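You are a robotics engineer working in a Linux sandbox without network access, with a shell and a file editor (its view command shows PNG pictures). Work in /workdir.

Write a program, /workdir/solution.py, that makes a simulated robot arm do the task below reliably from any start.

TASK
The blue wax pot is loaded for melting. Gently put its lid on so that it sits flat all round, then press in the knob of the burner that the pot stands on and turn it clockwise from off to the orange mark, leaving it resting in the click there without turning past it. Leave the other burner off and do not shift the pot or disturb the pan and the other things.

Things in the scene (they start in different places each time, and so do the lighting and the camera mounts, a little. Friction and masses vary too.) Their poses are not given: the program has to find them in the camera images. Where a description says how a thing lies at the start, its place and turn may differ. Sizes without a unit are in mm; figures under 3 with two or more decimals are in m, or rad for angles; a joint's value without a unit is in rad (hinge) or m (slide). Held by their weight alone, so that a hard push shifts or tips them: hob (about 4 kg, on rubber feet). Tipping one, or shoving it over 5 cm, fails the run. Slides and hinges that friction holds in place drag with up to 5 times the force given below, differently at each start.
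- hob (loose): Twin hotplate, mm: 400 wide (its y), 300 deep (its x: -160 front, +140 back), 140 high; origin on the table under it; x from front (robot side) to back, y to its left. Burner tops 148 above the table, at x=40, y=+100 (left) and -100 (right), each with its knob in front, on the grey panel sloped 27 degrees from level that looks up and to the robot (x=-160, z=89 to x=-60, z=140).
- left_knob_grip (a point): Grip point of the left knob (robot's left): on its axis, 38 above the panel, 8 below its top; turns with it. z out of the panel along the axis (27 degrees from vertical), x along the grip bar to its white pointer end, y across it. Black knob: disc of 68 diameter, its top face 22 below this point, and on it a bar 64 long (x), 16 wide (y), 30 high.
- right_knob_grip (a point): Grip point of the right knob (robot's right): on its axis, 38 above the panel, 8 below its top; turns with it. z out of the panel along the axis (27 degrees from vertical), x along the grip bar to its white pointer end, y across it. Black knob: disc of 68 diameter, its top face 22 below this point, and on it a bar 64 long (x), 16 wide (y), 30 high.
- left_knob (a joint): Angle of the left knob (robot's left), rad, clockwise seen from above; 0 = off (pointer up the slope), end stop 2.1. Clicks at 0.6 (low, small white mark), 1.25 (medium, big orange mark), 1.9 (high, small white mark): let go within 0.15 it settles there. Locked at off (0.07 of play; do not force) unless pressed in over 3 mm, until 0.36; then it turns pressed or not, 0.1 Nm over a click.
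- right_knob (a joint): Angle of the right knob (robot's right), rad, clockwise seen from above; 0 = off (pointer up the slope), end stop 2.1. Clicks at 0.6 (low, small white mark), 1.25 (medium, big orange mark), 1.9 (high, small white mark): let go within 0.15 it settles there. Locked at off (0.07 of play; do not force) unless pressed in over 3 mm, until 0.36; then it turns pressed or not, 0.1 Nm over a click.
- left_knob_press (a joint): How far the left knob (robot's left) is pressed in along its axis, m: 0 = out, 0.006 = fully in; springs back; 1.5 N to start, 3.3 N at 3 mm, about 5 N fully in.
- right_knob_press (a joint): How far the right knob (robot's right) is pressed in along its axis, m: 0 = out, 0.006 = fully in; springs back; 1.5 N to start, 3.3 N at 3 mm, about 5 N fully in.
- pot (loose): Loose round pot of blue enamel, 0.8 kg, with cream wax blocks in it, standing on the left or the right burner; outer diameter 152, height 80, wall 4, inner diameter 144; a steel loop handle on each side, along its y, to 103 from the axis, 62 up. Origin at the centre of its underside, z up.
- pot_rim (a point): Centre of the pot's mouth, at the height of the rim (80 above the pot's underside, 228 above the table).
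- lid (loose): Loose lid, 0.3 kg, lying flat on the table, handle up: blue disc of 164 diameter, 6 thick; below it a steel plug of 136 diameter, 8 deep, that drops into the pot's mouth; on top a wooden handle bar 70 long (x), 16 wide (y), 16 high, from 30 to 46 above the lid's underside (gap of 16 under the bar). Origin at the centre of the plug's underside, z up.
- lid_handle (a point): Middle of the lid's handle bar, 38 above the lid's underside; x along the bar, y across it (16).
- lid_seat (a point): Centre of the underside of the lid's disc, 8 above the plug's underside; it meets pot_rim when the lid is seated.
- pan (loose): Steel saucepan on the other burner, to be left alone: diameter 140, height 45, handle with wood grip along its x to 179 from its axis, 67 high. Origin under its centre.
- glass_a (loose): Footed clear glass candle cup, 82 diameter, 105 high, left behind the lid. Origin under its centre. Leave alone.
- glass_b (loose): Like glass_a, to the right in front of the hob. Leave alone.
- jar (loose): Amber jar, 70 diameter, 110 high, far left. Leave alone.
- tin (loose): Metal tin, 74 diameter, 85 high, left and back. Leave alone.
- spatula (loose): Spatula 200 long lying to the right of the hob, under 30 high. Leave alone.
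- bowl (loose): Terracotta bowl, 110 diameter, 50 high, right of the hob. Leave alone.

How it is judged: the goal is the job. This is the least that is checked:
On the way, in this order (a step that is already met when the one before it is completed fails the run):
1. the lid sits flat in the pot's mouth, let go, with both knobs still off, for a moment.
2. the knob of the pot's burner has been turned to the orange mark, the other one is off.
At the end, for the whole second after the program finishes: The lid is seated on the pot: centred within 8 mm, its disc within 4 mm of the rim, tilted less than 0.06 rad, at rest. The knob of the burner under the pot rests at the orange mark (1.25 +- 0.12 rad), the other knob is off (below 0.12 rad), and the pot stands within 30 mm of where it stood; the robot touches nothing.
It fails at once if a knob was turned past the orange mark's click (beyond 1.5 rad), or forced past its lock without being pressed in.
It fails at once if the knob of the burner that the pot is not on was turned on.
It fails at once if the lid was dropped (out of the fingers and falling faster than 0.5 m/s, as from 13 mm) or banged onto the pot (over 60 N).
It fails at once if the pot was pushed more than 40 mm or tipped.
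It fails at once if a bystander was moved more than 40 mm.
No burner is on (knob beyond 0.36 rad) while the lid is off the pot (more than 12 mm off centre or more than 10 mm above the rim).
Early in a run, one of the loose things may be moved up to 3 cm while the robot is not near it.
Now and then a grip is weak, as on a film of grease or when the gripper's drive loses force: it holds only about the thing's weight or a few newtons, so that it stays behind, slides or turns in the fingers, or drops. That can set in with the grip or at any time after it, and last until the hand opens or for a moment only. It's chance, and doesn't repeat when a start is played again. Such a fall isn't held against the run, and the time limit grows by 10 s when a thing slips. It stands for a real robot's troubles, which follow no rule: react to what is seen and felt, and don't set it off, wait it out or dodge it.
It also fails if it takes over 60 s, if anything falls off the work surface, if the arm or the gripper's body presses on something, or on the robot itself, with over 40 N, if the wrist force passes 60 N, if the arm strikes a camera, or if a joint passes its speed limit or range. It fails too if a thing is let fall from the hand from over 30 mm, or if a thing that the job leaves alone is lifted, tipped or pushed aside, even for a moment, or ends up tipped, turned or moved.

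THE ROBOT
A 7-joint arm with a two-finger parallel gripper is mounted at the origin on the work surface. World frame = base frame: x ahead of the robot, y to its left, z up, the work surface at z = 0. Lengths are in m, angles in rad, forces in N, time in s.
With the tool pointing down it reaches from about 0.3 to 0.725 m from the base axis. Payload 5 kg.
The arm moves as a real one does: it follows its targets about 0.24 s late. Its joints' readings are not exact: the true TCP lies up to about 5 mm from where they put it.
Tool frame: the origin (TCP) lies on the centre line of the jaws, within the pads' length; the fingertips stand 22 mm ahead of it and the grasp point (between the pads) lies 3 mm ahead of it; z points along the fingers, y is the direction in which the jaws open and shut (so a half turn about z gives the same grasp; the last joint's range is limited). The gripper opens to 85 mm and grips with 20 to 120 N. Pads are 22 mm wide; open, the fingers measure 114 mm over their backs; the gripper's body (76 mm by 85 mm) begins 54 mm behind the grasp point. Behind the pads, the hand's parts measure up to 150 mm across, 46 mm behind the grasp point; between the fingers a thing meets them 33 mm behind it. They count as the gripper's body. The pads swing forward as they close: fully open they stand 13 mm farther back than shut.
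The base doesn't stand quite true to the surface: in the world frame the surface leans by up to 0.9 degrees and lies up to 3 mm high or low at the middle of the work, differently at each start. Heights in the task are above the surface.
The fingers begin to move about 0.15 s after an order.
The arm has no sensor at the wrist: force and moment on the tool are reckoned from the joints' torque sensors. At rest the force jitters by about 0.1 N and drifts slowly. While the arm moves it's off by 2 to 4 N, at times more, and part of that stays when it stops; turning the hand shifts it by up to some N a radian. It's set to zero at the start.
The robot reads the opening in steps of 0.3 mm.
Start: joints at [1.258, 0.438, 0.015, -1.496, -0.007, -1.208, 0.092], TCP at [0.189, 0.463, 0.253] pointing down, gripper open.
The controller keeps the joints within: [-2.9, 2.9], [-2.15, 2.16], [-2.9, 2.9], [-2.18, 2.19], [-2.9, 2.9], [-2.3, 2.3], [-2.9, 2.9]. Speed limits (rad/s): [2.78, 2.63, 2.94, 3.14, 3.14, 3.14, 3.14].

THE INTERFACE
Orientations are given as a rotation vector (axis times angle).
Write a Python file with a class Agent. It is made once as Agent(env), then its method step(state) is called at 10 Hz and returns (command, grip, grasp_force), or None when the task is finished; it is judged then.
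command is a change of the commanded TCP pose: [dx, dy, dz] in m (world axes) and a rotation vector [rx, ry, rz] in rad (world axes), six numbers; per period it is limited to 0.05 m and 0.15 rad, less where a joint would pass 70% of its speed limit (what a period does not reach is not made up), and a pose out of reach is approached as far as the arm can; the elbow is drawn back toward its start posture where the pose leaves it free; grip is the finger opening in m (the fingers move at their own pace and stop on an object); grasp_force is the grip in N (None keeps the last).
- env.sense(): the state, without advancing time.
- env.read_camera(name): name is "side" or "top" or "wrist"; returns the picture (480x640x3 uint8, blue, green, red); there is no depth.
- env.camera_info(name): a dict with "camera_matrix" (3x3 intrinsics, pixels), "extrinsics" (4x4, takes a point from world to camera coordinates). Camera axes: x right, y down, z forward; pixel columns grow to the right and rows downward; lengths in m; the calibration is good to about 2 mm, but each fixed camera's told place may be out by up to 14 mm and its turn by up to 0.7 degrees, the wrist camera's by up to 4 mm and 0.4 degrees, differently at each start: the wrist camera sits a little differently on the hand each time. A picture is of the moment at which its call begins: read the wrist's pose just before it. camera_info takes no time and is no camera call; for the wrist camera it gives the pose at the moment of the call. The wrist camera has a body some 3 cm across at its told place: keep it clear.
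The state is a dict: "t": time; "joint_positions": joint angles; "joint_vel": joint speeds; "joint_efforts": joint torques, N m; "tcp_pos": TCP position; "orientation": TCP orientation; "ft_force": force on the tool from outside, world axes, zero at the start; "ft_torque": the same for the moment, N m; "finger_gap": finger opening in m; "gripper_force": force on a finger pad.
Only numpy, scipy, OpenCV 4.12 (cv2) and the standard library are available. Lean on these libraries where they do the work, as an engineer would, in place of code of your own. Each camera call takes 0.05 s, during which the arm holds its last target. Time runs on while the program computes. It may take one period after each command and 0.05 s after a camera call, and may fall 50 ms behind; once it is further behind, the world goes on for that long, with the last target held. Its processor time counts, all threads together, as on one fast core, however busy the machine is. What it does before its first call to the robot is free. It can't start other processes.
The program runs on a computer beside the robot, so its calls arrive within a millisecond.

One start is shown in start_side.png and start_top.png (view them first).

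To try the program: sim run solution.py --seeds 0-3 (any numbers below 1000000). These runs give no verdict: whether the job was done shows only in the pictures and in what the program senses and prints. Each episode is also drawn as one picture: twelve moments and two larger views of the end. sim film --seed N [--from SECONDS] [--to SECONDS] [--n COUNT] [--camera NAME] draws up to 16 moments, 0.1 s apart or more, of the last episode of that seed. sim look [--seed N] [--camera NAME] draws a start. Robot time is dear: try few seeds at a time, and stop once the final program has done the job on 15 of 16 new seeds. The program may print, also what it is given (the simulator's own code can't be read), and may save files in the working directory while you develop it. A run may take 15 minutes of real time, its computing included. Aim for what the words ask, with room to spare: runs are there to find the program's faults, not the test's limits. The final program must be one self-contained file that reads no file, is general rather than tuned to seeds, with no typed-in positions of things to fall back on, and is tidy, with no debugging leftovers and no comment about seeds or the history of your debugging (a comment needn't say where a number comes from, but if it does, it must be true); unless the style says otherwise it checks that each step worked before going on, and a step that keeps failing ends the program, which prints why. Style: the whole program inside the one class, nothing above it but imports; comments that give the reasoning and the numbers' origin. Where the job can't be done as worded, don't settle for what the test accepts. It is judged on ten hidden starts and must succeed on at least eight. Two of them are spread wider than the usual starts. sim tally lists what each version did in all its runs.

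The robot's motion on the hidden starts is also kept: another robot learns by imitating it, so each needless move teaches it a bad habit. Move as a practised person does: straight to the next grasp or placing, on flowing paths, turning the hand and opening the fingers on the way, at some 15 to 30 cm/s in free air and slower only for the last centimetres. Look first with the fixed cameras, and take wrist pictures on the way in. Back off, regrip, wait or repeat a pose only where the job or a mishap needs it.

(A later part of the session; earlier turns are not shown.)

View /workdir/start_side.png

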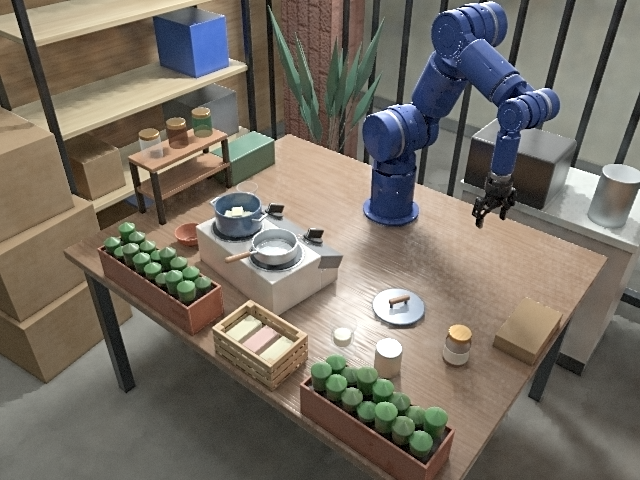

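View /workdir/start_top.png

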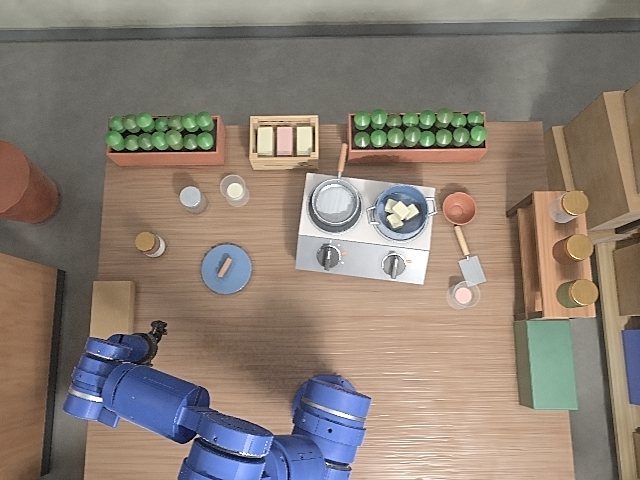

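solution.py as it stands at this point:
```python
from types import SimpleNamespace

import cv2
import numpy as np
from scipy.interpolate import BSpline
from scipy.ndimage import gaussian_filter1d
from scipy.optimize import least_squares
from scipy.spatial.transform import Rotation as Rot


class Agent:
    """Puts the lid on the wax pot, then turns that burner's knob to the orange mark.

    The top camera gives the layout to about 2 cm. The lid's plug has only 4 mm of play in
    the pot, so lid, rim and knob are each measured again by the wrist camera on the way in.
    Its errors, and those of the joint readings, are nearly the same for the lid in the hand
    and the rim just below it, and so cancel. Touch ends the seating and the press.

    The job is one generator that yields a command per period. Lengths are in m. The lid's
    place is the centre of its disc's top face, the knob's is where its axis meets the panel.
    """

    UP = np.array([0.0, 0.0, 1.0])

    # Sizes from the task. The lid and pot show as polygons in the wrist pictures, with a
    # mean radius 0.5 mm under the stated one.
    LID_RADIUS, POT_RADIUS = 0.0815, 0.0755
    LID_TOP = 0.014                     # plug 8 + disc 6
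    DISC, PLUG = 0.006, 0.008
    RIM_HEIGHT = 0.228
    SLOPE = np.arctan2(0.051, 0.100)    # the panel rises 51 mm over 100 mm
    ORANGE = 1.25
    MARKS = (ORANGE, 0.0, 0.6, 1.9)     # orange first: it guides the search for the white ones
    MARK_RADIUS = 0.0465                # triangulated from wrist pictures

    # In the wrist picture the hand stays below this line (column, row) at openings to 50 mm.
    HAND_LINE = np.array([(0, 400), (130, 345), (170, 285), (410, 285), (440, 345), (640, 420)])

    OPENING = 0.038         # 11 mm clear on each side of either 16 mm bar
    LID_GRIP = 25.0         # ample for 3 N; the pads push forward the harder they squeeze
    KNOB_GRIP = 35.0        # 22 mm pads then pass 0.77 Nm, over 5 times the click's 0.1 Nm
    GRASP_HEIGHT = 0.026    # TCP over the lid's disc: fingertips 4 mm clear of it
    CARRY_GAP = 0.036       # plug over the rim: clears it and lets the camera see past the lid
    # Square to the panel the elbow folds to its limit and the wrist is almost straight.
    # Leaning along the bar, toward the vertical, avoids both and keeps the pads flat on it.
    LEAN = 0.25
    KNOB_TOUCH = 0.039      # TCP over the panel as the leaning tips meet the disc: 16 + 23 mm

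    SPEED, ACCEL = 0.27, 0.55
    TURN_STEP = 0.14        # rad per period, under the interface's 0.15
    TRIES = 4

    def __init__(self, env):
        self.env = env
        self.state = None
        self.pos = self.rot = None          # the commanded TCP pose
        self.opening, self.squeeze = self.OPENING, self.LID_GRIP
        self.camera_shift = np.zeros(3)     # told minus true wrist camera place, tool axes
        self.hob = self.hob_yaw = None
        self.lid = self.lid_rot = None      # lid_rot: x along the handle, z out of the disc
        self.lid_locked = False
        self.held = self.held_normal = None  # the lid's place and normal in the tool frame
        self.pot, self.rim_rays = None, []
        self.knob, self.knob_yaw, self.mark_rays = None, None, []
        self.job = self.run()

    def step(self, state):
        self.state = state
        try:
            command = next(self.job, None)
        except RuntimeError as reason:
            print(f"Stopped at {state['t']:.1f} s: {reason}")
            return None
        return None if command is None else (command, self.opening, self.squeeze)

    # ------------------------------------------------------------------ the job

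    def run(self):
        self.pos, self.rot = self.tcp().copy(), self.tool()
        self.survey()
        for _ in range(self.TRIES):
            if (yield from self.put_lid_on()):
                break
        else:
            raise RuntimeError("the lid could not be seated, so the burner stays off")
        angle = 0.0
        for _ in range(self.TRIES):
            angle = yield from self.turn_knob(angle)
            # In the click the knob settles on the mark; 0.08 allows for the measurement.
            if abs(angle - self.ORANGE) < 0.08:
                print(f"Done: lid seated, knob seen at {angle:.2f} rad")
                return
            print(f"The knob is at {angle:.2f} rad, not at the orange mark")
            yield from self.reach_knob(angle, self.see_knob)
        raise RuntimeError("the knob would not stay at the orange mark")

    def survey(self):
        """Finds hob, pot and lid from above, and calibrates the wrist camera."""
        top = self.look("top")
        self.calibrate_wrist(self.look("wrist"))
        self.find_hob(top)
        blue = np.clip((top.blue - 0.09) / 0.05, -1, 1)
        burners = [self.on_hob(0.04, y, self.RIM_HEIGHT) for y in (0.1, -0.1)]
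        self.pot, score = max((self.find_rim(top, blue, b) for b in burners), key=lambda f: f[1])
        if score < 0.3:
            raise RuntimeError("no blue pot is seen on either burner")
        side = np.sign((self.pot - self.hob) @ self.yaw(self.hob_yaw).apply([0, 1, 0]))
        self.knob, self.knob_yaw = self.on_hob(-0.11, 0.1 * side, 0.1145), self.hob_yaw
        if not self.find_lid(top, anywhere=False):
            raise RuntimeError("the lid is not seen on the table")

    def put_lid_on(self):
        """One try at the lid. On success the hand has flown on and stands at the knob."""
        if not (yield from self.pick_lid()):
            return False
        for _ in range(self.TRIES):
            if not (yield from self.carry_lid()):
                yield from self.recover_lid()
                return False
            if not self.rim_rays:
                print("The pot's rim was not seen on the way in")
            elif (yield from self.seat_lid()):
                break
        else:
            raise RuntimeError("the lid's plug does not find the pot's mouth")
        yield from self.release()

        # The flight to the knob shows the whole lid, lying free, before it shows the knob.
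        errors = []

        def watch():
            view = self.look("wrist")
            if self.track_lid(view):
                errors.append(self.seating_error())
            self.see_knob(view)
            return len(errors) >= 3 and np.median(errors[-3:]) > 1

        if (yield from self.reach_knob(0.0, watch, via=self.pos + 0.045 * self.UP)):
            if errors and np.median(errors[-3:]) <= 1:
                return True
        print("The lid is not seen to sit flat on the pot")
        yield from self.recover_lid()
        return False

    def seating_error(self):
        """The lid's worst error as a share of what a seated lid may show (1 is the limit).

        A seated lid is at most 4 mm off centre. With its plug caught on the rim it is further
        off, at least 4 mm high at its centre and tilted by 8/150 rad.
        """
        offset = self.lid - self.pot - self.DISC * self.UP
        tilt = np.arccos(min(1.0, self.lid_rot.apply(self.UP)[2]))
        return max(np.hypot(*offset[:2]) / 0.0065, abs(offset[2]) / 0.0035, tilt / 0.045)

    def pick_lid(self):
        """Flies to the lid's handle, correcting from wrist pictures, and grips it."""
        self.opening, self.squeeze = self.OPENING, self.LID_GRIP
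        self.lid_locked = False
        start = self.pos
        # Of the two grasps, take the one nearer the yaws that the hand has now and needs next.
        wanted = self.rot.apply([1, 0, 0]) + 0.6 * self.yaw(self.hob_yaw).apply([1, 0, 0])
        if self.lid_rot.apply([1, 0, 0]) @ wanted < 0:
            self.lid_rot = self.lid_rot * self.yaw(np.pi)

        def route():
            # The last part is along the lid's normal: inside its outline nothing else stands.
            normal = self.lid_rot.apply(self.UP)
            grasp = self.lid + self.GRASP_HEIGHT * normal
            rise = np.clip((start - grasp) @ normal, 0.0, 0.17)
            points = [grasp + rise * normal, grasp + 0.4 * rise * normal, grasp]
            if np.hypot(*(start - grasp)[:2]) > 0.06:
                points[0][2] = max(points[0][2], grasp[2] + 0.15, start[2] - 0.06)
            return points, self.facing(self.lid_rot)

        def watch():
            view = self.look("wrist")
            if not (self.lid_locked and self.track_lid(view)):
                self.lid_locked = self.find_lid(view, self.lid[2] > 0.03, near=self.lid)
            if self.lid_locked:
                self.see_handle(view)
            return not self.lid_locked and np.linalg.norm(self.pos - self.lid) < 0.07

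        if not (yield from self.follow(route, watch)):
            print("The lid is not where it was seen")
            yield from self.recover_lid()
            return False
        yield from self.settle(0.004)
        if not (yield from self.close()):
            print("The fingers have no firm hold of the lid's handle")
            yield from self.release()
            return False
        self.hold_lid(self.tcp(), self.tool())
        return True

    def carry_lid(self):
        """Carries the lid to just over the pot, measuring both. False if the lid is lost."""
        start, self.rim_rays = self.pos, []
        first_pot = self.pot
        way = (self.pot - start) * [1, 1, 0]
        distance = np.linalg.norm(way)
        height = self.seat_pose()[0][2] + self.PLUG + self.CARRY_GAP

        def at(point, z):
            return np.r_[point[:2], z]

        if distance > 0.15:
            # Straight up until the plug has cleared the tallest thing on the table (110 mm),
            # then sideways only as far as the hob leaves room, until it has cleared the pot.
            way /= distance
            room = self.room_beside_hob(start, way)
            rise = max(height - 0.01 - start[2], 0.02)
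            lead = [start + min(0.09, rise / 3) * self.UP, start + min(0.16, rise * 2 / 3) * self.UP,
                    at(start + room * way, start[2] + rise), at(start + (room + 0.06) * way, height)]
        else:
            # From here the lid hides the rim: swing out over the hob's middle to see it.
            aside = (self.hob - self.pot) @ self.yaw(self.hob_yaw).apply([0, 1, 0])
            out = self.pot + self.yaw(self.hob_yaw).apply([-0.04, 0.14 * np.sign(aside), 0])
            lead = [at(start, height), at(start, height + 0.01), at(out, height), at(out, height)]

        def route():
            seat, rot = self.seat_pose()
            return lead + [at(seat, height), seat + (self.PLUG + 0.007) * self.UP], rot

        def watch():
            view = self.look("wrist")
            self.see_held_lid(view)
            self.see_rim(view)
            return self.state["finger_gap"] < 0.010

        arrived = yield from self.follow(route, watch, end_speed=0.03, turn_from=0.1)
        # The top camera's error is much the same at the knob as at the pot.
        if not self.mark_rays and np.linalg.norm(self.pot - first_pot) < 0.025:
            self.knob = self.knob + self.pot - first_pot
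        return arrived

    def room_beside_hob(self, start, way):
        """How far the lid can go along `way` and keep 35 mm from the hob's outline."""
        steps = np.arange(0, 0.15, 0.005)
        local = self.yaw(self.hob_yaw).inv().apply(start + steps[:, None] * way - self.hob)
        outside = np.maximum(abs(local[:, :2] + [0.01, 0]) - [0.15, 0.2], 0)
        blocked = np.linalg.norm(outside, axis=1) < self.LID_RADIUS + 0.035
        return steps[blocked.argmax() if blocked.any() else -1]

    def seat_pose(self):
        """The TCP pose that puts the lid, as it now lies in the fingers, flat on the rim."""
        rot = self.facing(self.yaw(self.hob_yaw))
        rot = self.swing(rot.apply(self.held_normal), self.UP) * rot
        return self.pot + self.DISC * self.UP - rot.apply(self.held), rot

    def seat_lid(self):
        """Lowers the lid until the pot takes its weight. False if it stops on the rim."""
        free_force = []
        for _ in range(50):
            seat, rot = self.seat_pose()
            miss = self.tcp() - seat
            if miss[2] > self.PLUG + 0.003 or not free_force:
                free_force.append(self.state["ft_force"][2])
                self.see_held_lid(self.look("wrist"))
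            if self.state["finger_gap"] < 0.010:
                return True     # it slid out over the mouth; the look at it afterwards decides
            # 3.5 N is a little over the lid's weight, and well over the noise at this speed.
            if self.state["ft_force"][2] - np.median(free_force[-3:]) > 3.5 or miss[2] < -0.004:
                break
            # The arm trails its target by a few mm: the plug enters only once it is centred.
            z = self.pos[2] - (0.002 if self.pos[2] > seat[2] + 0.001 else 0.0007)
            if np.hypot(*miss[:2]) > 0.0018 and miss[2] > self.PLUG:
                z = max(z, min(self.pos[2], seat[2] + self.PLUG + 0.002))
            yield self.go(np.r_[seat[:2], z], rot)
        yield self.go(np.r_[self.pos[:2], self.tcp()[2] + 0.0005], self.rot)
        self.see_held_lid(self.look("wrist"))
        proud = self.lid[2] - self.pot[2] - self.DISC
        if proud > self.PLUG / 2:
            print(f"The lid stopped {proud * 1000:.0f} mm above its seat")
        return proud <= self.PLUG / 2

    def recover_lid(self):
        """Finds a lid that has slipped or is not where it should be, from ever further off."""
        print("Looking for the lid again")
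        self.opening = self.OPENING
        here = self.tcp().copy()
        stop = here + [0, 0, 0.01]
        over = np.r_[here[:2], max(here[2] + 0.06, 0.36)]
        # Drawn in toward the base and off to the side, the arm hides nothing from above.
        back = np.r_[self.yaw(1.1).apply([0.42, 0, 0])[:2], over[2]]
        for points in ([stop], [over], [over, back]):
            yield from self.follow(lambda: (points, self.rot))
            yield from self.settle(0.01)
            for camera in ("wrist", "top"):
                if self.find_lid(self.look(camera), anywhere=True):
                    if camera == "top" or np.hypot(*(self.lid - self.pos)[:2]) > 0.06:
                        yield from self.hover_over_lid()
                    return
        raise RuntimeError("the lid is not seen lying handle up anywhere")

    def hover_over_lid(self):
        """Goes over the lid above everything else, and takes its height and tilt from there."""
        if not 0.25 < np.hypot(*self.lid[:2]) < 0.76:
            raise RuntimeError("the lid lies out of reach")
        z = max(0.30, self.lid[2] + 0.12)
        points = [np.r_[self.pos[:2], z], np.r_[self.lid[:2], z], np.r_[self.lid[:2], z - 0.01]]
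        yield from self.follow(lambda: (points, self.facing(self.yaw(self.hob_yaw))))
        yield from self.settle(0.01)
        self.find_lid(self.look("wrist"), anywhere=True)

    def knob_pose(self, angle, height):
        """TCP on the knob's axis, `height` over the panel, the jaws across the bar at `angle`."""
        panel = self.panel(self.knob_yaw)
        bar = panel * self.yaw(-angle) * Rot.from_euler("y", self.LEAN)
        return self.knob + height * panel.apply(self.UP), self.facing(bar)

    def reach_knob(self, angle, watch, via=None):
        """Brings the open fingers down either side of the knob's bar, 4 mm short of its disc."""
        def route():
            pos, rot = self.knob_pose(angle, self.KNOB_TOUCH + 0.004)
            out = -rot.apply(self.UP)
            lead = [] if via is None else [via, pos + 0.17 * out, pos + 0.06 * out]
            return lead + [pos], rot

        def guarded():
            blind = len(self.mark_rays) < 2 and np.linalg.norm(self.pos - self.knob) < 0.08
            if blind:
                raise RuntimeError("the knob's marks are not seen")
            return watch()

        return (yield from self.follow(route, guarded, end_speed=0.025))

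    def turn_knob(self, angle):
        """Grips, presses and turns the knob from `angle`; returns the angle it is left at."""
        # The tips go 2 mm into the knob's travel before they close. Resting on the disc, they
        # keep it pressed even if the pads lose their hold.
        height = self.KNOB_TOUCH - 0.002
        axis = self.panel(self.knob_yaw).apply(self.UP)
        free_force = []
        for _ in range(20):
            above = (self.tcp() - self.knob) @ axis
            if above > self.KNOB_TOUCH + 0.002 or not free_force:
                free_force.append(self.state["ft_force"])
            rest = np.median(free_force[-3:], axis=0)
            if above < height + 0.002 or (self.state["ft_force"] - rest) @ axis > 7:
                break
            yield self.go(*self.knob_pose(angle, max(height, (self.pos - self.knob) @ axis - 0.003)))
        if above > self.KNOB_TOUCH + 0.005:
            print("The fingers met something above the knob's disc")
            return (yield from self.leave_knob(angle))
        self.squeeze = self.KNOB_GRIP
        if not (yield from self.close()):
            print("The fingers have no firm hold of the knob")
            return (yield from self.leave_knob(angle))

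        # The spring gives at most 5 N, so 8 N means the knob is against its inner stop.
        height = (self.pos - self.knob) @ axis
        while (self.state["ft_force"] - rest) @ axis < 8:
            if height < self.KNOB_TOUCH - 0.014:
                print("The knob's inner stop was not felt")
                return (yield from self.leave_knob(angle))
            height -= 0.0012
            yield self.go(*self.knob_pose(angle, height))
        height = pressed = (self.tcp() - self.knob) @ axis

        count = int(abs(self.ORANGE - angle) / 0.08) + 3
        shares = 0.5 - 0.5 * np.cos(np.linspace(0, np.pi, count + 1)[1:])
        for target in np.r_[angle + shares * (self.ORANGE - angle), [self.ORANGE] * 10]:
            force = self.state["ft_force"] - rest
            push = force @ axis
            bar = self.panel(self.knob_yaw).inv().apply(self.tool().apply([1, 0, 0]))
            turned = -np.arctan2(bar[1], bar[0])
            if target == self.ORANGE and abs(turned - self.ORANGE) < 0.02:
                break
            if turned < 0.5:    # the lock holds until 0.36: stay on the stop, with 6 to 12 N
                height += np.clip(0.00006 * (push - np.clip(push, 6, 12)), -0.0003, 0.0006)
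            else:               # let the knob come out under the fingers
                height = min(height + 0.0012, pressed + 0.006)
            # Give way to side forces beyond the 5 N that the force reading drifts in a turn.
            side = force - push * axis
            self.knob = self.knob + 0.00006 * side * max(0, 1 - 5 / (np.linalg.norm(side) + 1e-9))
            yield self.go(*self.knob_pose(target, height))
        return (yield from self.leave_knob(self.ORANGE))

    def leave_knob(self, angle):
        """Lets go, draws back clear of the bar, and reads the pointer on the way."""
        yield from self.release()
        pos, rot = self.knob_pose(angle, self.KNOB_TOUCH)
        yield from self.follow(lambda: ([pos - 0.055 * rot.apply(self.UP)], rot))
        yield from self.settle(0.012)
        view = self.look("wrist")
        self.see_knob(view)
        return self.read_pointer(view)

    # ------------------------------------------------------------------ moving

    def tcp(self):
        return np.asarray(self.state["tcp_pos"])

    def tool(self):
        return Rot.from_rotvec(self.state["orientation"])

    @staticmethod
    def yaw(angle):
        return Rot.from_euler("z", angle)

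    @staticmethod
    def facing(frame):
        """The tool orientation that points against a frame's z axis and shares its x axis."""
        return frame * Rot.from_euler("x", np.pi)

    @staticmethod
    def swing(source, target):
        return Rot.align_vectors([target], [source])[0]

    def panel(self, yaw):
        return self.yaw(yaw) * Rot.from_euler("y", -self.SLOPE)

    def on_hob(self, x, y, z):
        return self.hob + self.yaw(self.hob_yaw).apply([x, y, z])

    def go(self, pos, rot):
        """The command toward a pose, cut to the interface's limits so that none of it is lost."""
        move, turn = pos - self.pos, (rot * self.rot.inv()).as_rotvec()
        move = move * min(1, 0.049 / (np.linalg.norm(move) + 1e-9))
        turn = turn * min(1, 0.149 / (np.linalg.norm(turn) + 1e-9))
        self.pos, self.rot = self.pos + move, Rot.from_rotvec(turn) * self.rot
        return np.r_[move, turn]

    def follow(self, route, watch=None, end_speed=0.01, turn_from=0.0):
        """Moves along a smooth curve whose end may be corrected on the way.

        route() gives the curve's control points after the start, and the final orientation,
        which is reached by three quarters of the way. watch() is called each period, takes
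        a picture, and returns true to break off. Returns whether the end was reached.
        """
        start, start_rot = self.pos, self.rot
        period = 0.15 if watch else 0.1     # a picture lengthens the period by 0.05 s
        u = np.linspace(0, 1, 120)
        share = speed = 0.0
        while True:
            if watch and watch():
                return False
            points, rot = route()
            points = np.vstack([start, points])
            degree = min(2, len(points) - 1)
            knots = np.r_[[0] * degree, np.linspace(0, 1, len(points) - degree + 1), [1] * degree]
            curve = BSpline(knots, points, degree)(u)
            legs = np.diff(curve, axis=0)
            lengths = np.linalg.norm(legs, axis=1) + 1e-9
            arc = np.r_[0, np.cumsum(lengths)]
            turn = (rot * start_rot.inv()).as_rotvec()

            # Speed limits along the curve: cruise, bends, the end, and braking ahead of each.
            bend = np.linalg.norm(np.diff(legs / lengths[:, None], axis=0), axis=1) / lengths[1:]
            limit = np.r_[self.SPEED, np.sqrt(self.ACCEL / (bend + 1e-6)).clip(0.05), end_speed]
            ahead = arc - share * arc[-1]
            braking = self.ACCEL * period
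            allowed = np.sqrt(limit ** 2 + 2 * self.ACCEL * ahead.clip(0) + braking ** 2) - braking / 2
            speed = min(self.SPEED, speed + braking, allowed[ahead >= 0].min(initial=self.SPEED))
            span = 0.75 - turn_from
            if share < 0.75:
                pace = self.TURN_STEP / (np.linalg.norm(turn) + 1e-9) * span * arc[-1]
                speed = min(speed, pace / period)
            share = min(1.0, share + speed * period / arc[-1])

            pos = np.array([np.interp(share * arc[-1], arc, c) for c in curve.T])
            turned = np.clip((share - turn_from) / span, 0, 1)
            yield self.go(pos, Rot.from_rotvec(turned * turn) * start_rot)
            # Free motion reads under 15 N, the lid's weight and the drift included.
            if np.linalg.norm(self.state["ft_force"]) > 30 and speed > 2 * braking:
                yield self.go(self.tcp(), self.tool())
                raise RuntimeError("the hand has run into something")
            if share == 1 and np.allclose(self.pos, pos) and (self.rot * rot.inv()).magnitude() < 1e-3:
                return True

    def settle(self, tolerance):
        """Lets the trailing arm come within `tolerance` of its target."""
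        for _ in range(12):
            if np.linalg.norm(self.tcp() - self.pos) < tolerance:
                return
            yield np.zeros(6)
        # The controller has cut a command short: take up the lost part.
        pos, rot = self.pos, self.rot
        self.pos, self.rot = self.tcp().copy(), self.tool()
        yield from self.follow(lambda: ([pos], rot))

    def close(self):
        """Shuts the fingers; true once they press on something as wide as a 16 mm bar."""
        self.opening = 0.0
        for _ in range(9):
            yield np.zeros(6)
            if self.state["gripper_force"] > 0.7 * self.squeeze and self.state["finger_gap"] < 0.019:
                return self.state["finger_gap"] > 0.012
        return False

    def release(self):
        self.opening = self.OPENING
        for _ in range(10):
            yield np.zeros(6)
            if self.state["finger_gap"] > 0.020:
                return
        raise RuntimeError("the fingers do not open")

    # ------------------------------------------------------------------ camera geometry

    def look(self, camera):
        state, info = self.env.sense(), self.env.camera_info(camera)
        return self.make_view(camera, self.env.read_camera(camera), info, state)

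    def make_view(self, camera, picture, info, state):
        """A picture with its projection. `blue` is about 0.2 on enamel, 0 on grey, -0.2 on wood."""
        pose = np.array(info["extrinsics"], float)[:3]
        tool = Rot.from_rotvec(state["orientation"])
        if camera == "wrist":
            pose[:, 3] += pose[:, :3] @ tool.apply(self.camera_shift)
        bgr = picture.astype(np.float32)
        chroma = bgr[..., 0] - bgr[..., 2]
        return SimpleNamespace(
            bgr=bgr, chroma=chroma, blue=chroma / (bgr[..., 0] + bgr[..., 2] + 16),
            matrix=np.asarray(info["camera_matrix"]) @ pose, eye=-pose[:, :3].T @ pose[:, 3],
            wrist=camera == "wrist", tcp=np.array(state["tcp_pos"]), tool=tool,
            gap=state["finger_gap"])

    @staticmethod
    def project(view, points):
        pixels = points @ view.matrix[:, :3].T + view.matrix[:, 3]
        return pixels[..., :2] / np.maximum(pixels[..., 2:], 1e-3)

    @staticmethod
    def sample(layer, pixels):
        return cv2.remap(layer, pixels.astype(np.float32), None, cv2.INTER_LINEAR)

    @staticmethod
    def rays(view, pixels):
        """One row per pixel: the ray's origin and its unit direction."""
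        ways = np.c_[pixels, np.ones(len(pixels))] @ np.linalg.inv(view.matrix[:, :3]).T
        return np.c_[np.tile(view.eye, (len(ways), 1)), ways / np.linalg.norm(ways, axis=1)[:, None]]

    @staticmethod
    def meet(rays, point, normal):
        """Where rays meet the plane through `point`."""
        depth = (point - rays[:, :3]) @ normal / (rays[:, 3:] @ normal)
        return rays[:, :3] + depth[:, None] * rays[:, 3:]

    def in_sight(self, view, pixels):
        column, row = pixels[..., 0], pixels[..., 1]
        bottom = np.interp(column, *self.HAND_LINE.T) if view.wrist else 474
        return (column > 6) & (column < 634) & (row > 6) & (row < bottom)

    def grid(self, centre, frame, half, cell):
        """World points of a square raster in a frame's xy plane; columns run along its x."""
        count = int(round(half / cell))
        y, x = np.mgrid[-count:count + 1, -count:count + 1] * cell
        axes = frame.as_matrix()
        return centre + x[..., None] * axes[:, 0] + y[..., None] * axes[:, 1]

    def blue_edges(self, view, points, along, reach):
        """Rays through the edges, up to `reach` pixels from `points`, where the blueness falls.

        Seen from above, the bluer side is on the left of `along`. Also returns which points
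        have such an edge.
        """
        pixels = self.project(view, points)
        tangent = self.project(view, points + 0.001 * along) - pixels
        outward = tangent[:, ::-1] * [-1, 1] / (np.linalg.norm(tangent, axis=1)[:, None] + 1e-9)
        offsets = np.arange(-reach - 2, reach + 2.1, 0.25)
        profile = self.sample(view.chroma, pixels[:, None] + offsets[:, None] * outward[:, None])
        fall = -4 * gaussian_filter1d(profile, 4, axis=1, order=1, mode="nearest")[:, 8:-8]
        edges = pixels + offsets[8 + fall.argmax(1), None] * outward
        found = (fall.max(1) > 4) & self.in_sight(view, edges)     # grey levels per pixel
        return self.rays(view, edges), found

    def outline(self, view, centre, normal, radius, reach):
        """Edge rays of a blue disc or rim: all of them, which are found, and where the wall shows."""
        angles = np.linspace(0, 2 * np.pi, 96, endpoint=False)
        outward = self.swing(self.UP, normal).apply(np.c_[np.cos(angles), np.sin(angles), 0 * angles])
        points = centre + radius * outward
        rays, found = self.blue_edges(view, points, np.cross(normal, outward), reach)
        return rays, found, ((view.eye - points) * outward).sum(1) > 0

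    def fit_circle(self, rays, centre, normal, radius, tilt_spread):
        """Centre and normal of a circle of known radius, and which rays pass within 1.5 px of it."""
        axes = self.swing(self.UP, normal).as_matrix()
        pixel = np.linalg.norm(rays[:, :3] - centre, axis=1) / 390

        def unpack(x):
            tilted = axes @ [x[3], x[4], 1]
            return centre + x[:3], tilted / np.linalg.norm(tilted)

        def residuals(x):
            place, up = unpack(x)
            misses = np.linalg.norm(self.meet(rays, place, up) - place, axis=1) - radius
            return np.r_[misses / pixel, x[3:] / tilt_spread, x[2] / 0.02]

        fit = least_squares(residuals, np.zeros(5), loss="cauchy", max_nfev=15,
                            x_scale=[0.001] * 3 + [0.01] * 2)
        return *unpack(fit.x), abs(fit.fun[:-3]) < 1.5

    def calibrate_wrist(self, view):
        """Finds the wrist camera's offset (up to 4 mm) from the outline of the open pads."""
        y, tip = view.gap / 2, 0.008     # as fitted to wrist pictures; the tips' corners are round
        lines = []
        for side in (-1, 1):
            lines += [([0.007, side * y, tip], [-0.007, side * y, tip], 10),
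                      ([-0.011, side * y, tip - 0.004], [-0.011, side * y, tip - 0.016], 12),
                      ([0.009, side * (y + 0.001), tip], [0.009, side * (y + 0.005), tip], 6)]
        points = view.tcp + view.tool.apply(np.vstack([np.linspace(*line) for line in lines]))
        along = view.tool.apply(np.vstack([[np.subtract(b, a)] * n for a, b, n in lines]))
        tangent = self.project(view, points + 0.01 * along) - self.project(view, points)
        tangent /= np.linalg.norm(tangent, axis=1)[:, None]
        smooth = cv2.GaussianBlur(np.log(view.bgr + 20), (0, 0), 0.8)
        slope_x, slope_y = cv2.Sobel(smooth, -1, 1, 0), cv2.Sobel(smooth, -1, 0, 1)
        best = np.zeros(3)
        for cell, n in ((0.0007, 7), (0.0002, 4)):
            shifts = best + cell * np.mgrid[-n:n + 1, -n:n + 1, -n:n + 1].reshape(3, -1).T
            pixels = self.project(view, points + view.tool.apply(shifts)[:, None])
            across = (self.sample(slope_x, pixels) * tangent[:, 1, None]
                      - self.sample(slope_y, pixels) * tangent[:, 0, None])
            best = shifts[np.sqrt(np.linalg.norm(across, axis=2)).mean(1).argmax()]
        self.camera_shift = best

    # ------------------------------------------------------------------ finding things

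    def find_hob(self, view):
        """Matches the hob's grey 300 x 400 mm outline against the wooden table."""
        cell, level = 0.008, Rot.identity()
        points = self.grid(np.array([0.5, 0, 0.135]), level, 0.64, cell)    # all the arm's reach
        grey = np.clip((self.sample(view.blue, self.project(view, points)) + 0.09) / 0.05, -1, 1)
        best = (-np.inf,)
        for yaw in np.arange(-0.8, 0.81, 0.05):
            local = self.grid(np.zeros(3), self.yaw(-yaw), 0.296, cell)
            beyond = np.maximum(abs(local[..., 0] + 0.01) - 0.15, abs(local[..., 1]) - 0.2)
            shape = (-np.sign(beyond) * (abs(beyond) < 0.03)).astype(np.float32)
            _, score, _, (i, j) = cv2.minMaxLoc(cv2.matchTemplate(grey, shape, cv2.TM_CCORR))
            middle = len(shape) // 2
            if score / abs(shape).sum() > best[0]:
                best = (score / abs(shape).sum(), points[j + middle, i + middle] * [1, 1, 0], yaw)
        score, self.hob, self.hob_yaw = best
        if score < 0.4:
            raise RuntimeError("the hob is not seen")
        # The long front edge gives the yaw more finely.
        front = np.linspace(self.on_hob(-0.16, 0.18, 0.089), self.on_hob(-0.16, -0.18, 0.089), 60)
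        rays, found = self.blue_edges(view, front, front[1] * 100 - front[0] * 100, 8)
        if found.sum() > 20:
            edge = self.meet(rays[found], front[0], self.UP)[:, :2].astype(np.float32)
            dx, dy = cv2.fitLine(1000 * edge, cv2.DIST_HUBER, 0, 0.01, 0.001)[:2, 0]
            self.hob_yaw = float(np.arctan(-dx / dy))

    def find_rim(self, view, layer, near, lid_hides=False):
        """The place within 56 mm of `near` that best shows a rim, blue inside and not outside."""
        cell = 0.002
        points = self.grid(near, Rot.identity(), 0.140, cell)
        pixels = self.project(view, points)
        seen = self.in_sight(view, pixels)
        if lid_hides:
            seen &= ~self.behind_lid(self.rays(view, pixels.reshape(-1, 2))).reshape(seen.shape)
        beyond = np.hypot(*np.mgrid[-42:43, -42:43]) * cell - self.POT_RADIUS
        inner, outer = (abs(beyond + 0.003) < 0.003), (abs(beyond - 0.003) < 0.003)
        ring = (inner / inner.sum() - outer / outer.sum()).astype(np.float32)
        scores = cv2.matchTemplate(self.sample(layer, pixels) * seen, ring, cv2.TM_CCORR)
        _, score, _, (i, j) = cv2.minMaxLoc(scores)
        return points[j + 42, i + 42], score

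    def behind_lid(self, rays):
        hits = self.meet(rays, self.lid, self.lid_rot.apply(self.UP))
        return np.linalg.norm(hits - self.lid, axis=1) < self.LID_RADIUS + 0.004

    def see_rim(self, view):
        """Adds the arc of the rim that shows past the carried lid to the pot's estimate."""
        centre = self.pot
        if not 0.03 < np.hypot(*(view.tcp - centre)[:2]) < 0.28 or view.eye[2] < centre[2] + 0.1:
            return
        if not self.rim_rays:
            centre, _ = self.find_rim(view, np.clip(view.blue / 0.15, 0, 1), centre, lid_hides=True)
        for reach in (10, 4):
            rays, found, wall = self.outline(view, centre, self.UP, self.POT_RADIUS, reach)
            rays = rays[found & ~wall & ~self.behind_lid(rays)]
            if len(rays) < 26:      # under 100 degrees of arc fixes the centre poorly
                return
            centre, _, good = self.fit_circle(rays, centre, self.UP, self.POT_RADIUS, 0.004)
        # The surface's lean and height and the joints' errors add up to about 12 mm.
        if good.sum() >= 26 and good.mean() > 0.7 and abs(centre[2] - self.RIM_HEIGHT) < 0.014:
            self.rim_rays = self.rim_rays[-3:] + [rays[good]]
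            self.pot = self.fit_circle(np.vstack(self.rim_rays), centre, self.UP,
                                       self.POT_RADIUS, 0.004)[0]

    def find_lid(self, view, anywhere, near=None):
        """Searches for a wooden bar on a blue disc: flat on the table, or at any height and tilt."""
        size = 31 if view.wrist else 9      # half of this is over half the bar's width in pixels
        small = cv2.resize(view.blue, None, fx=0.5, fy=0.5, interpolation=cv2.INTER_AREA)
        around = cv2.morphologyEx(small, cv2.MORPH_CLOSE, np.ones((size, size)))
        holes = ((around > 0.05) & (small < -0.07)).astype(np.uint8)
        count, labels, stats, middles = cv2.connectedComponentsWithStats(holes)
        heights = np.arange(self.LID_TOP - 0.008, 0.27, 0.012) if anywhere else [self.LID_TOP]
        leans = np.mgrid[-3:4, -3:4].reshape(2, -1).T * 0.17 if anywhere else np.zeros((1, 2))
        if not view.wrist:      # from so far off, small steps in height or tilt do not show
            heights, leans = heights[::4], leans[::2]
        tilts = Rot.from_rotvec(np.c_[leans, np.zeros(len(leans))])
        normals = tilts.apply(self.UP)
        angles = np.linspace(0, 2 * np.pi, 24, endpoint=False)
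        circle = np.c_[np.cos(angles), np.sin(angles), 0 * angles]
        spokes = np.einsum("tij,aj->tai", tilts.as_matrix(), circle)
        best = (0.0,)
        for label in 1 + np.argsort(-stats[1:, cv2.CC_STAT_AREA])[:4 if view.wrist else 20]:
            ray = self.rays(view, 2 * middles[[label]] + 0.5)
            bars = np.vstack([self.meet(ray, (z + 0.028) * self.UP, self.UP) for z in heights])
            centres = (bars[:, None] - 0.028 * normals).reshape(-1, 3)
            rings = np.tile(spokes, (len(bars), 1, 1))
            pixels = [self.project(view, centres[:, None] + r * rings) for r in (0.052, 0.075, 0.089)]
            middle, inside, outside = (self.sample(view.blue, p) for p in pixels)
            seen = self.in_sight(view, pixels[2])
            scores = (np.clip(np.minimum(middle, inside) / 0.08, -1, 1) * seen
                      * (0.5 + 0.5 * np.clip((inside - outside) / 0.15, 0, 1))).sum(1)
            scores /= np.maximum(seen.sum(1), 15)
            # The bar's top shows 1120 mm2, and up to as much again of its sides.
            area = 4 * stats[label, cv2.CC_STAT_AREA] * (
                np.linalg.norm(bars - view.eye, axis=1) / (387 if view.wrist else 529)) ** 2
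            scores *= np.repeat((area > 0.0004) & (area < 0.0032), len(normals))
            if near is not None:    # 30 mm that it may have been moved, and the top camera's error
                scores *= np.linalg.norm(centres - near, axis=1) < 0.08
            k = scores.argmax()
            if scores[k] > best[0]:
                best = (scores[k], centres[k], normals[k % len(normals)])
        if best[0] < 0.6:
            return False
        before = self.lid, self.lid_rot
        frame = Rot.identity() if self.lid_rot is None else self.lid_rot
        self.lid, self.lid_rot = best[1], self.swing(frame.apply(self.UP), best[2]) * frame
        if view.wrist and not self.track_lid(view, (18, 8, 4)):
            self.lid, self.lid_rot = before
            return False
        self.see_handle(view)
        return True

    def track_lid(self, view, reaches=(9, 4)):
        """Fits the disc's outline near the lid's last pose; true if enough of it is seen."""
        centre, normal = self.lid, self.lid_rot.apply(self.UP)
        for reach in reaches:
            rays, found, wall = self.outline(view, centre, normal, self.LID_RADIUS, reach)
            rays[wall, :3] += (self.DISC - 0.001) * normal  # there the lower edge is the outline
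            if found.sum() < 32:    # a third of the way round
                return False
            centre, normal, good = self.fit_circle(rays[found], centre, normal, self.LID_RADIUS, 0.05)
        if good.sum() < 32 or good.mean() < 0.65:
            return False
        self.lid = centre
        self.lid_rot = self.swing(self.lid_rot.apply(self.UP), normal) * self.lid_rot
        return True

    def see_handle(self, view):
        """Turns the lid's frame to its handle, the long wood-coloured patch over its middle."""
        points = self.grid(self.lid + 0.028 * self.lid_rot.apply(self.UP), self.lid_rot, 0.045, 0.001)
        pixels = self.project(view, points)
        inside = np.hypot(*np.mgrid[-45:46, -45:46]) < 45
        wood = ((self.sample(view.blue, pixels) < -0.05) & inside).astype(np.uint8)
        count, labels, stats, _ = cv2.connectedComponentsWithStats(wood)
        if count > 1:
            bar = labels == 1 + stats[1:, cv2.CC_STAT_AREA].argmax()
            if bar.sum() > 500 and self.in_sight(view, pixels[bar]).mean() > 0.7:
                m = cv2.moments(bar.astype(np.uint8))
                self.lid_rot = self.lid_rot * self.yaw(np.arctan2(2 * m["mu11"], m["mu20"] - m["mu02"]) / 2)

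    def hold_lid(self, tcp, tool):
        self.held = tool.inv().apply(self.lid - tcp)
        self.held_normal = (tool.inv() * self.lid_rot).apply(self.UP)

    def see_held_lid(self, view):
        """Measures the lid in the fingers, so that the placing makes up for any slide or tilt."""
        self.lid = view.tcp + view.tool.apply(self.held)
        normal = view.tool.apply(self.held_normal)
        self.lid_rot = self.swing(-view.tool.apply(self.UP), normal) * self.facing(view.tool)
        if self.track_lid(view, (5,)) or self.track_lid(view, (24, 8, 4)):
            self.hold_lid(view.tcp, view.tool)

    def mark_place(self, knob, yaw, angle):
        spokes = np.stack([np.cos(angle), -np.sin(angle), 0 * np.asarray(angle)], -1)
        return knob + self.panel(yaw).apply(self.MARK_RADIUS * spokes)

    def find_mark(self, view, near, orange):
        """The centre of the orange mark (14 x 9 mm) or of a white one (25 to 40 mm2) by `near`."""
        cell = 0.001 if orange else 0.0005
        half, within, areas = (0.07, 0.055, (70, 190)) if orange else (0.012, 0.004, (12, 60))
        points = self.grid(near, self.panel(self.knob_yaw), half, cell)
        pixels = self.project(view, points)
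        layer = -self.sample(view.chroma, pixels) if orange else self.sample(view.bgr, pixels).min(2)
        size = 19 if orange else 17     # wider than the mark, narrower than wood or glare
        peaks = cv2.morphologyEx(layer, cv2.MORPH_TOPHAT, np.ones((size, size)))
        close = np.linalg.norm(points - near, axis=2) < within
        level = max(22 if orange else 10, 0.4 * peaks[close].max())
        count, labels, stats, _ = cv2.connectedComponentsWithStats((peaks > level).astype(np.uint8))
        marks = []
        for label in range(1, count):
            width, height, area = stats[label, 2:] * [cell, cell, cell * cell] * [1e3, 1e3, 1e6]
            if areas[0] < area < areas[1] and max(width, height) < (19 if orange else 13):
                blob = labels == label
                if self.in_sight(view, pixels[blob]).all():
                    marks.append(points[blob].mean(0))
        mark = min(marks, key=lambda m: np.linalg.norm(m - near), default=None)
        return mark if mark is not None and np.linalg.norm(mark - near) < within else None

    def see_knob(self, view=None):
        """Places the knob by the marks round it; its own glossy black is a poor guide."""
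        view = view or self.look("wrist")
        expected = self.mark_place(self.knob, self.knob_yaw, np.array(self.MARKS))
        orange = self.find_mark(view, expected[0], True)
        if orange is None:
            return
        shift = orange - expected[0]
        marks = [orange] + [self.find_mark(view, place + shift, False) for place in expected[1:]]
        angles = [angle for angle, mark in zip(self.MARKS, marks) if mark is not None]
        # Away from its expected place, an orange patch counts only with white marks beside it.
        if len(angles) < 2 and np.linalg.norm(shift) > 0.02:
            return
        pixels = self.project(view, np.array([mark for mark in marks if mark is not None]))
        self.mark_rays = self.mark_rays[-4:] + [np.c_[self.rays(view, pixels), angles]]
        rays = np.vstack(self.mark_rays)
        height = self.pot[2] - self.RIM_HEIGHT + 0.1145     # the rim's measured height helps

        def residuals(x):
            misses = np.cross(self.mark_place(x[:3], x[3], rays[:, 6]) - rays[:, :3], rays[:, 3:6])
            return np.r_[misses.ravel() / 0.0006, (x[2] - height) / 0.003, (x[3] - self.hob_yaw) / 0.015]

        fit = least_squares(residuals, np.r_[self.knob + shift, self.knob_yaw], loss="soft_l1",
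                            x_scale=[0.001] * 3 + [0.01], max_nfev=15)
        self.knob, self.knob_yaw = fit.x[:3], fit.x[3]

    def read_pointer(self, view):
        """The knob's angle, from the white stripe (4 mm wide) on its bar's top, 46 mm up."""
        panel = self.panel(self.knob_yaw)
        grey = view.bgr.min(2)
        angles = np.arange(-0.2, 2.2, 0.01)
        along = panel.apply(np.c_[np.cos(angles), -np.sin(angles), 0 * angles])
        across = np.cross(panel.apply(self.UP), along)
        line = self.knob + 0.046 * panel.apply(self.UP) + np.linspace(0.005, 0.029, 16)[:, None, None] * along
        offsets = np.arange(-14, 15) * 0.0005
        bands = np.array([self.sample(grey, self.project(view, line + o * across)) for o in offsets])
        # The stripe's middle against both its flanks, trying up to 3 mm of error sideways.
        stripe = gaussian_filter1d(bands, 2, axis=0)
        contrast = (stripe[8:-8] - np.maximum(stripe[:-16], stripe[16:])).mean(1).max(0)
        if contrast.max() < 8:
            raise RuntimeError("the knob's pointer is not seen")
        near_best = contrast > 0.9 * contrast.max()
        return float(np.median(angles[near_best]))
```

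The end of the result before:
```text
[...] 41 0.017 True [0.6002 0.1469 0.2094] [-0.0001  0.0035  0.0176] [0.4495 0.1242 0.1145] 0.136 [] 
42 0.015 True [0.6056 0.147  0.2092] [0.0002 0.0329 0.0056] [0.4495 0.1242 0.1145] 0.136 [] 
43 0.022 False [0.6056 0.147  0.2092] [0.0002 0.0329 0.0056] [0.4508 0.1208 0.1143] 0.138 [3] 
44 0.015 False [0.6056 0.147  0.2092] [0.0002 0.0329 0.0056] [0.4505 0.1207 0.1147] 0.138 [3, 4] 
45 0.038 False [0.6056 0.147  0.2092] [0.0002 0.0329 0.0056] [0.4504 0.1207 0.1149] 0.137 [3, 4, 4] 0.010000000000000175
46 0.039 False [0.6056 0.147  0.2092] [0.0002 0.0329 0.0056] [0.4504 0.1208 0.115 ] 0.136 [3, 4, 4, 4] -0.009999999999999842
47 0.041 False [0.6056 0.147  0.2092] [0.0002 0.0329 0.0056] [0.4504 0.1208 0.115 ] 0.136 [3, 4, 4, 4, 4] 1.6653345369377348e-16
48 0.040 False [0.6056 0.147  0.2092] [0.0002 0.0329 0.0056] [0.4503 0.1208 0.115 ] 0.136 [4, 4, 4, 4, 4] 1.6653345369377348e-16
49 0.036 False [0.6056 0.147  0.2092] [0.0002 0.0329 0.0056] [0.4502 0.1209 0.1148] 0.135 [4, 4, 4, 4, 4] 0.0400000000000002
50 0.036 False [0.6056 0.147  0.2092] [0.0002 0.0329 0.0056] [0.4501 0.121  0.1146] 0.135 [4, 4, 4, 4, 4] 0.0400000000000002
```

```bash
cd /workdir; python3 - <<'E'
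s=open('solution.py').read()
s=s.replace("""            if self.track_lid(view):
                errors.append(self.seating_error())
            self.see_knob(view)
            return len(errors) >= 3 and np.median(errors[-3:]) > 1
""","""            if len(errors) < 5 and self.track_lid(view):
                errors.append(self.seating_error())
            self.see_knob(view)
            return len(errors) == 5 and np.median(errors) > 1
""").replace("np.median(errors[-3:]) <= 1","np.median(errors) <= 1")
open('solution.py','w').write(s)
E
cat > go.sh <<'E'
cat solution.py dev_tail.py > dev.py; sim run dev.py --seeds $1
E
sed -i 's/%-7s/%-11s/' show.py; sh go.sh 0,5
```

```text
seed 0: ran (19.1 s)
  peaks (forces smoothed over 0.04 s; joint_speed as a share of its limit): {'wrist_N': 55.52, 'joint_speed': 0.34}
  printed:
    Looking for the lid again
    Done: lid seated, knob seen at 1.26 rad
    id 22087 t 17.8 seat [[0.6, 0.1, 6.1, 18.6], [0.3, 0.3, 6.0, 14.5], [0.4, 0.6, 5.9, 19.0]] rim [40, 49, 37]
seed 5: ran (15.42 s, 0.07 s of it while the program computed)
  peaks (forces smoothed over 0.04 s; joint_speed as a share of its limit): {'wrist_N': 59.98, 'joint_speed': 0.33}
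  printed:
    Done: lid seated, knob seen at 1.25 rad
    id 20761 t 14.0 seat [[1.0, 0.6, 4.5, 23.0], [0.8, 0.6, 4.4, 22.2], [0.8, 0.7, 4.2, 18.8]] rim [26, 47, 50, 34]
seed 0 drawn, picture: /workdir/pics/film_16_0.png
seed 5 drawn, picture: /workdir/pics/film_16_5.png
2 run
```

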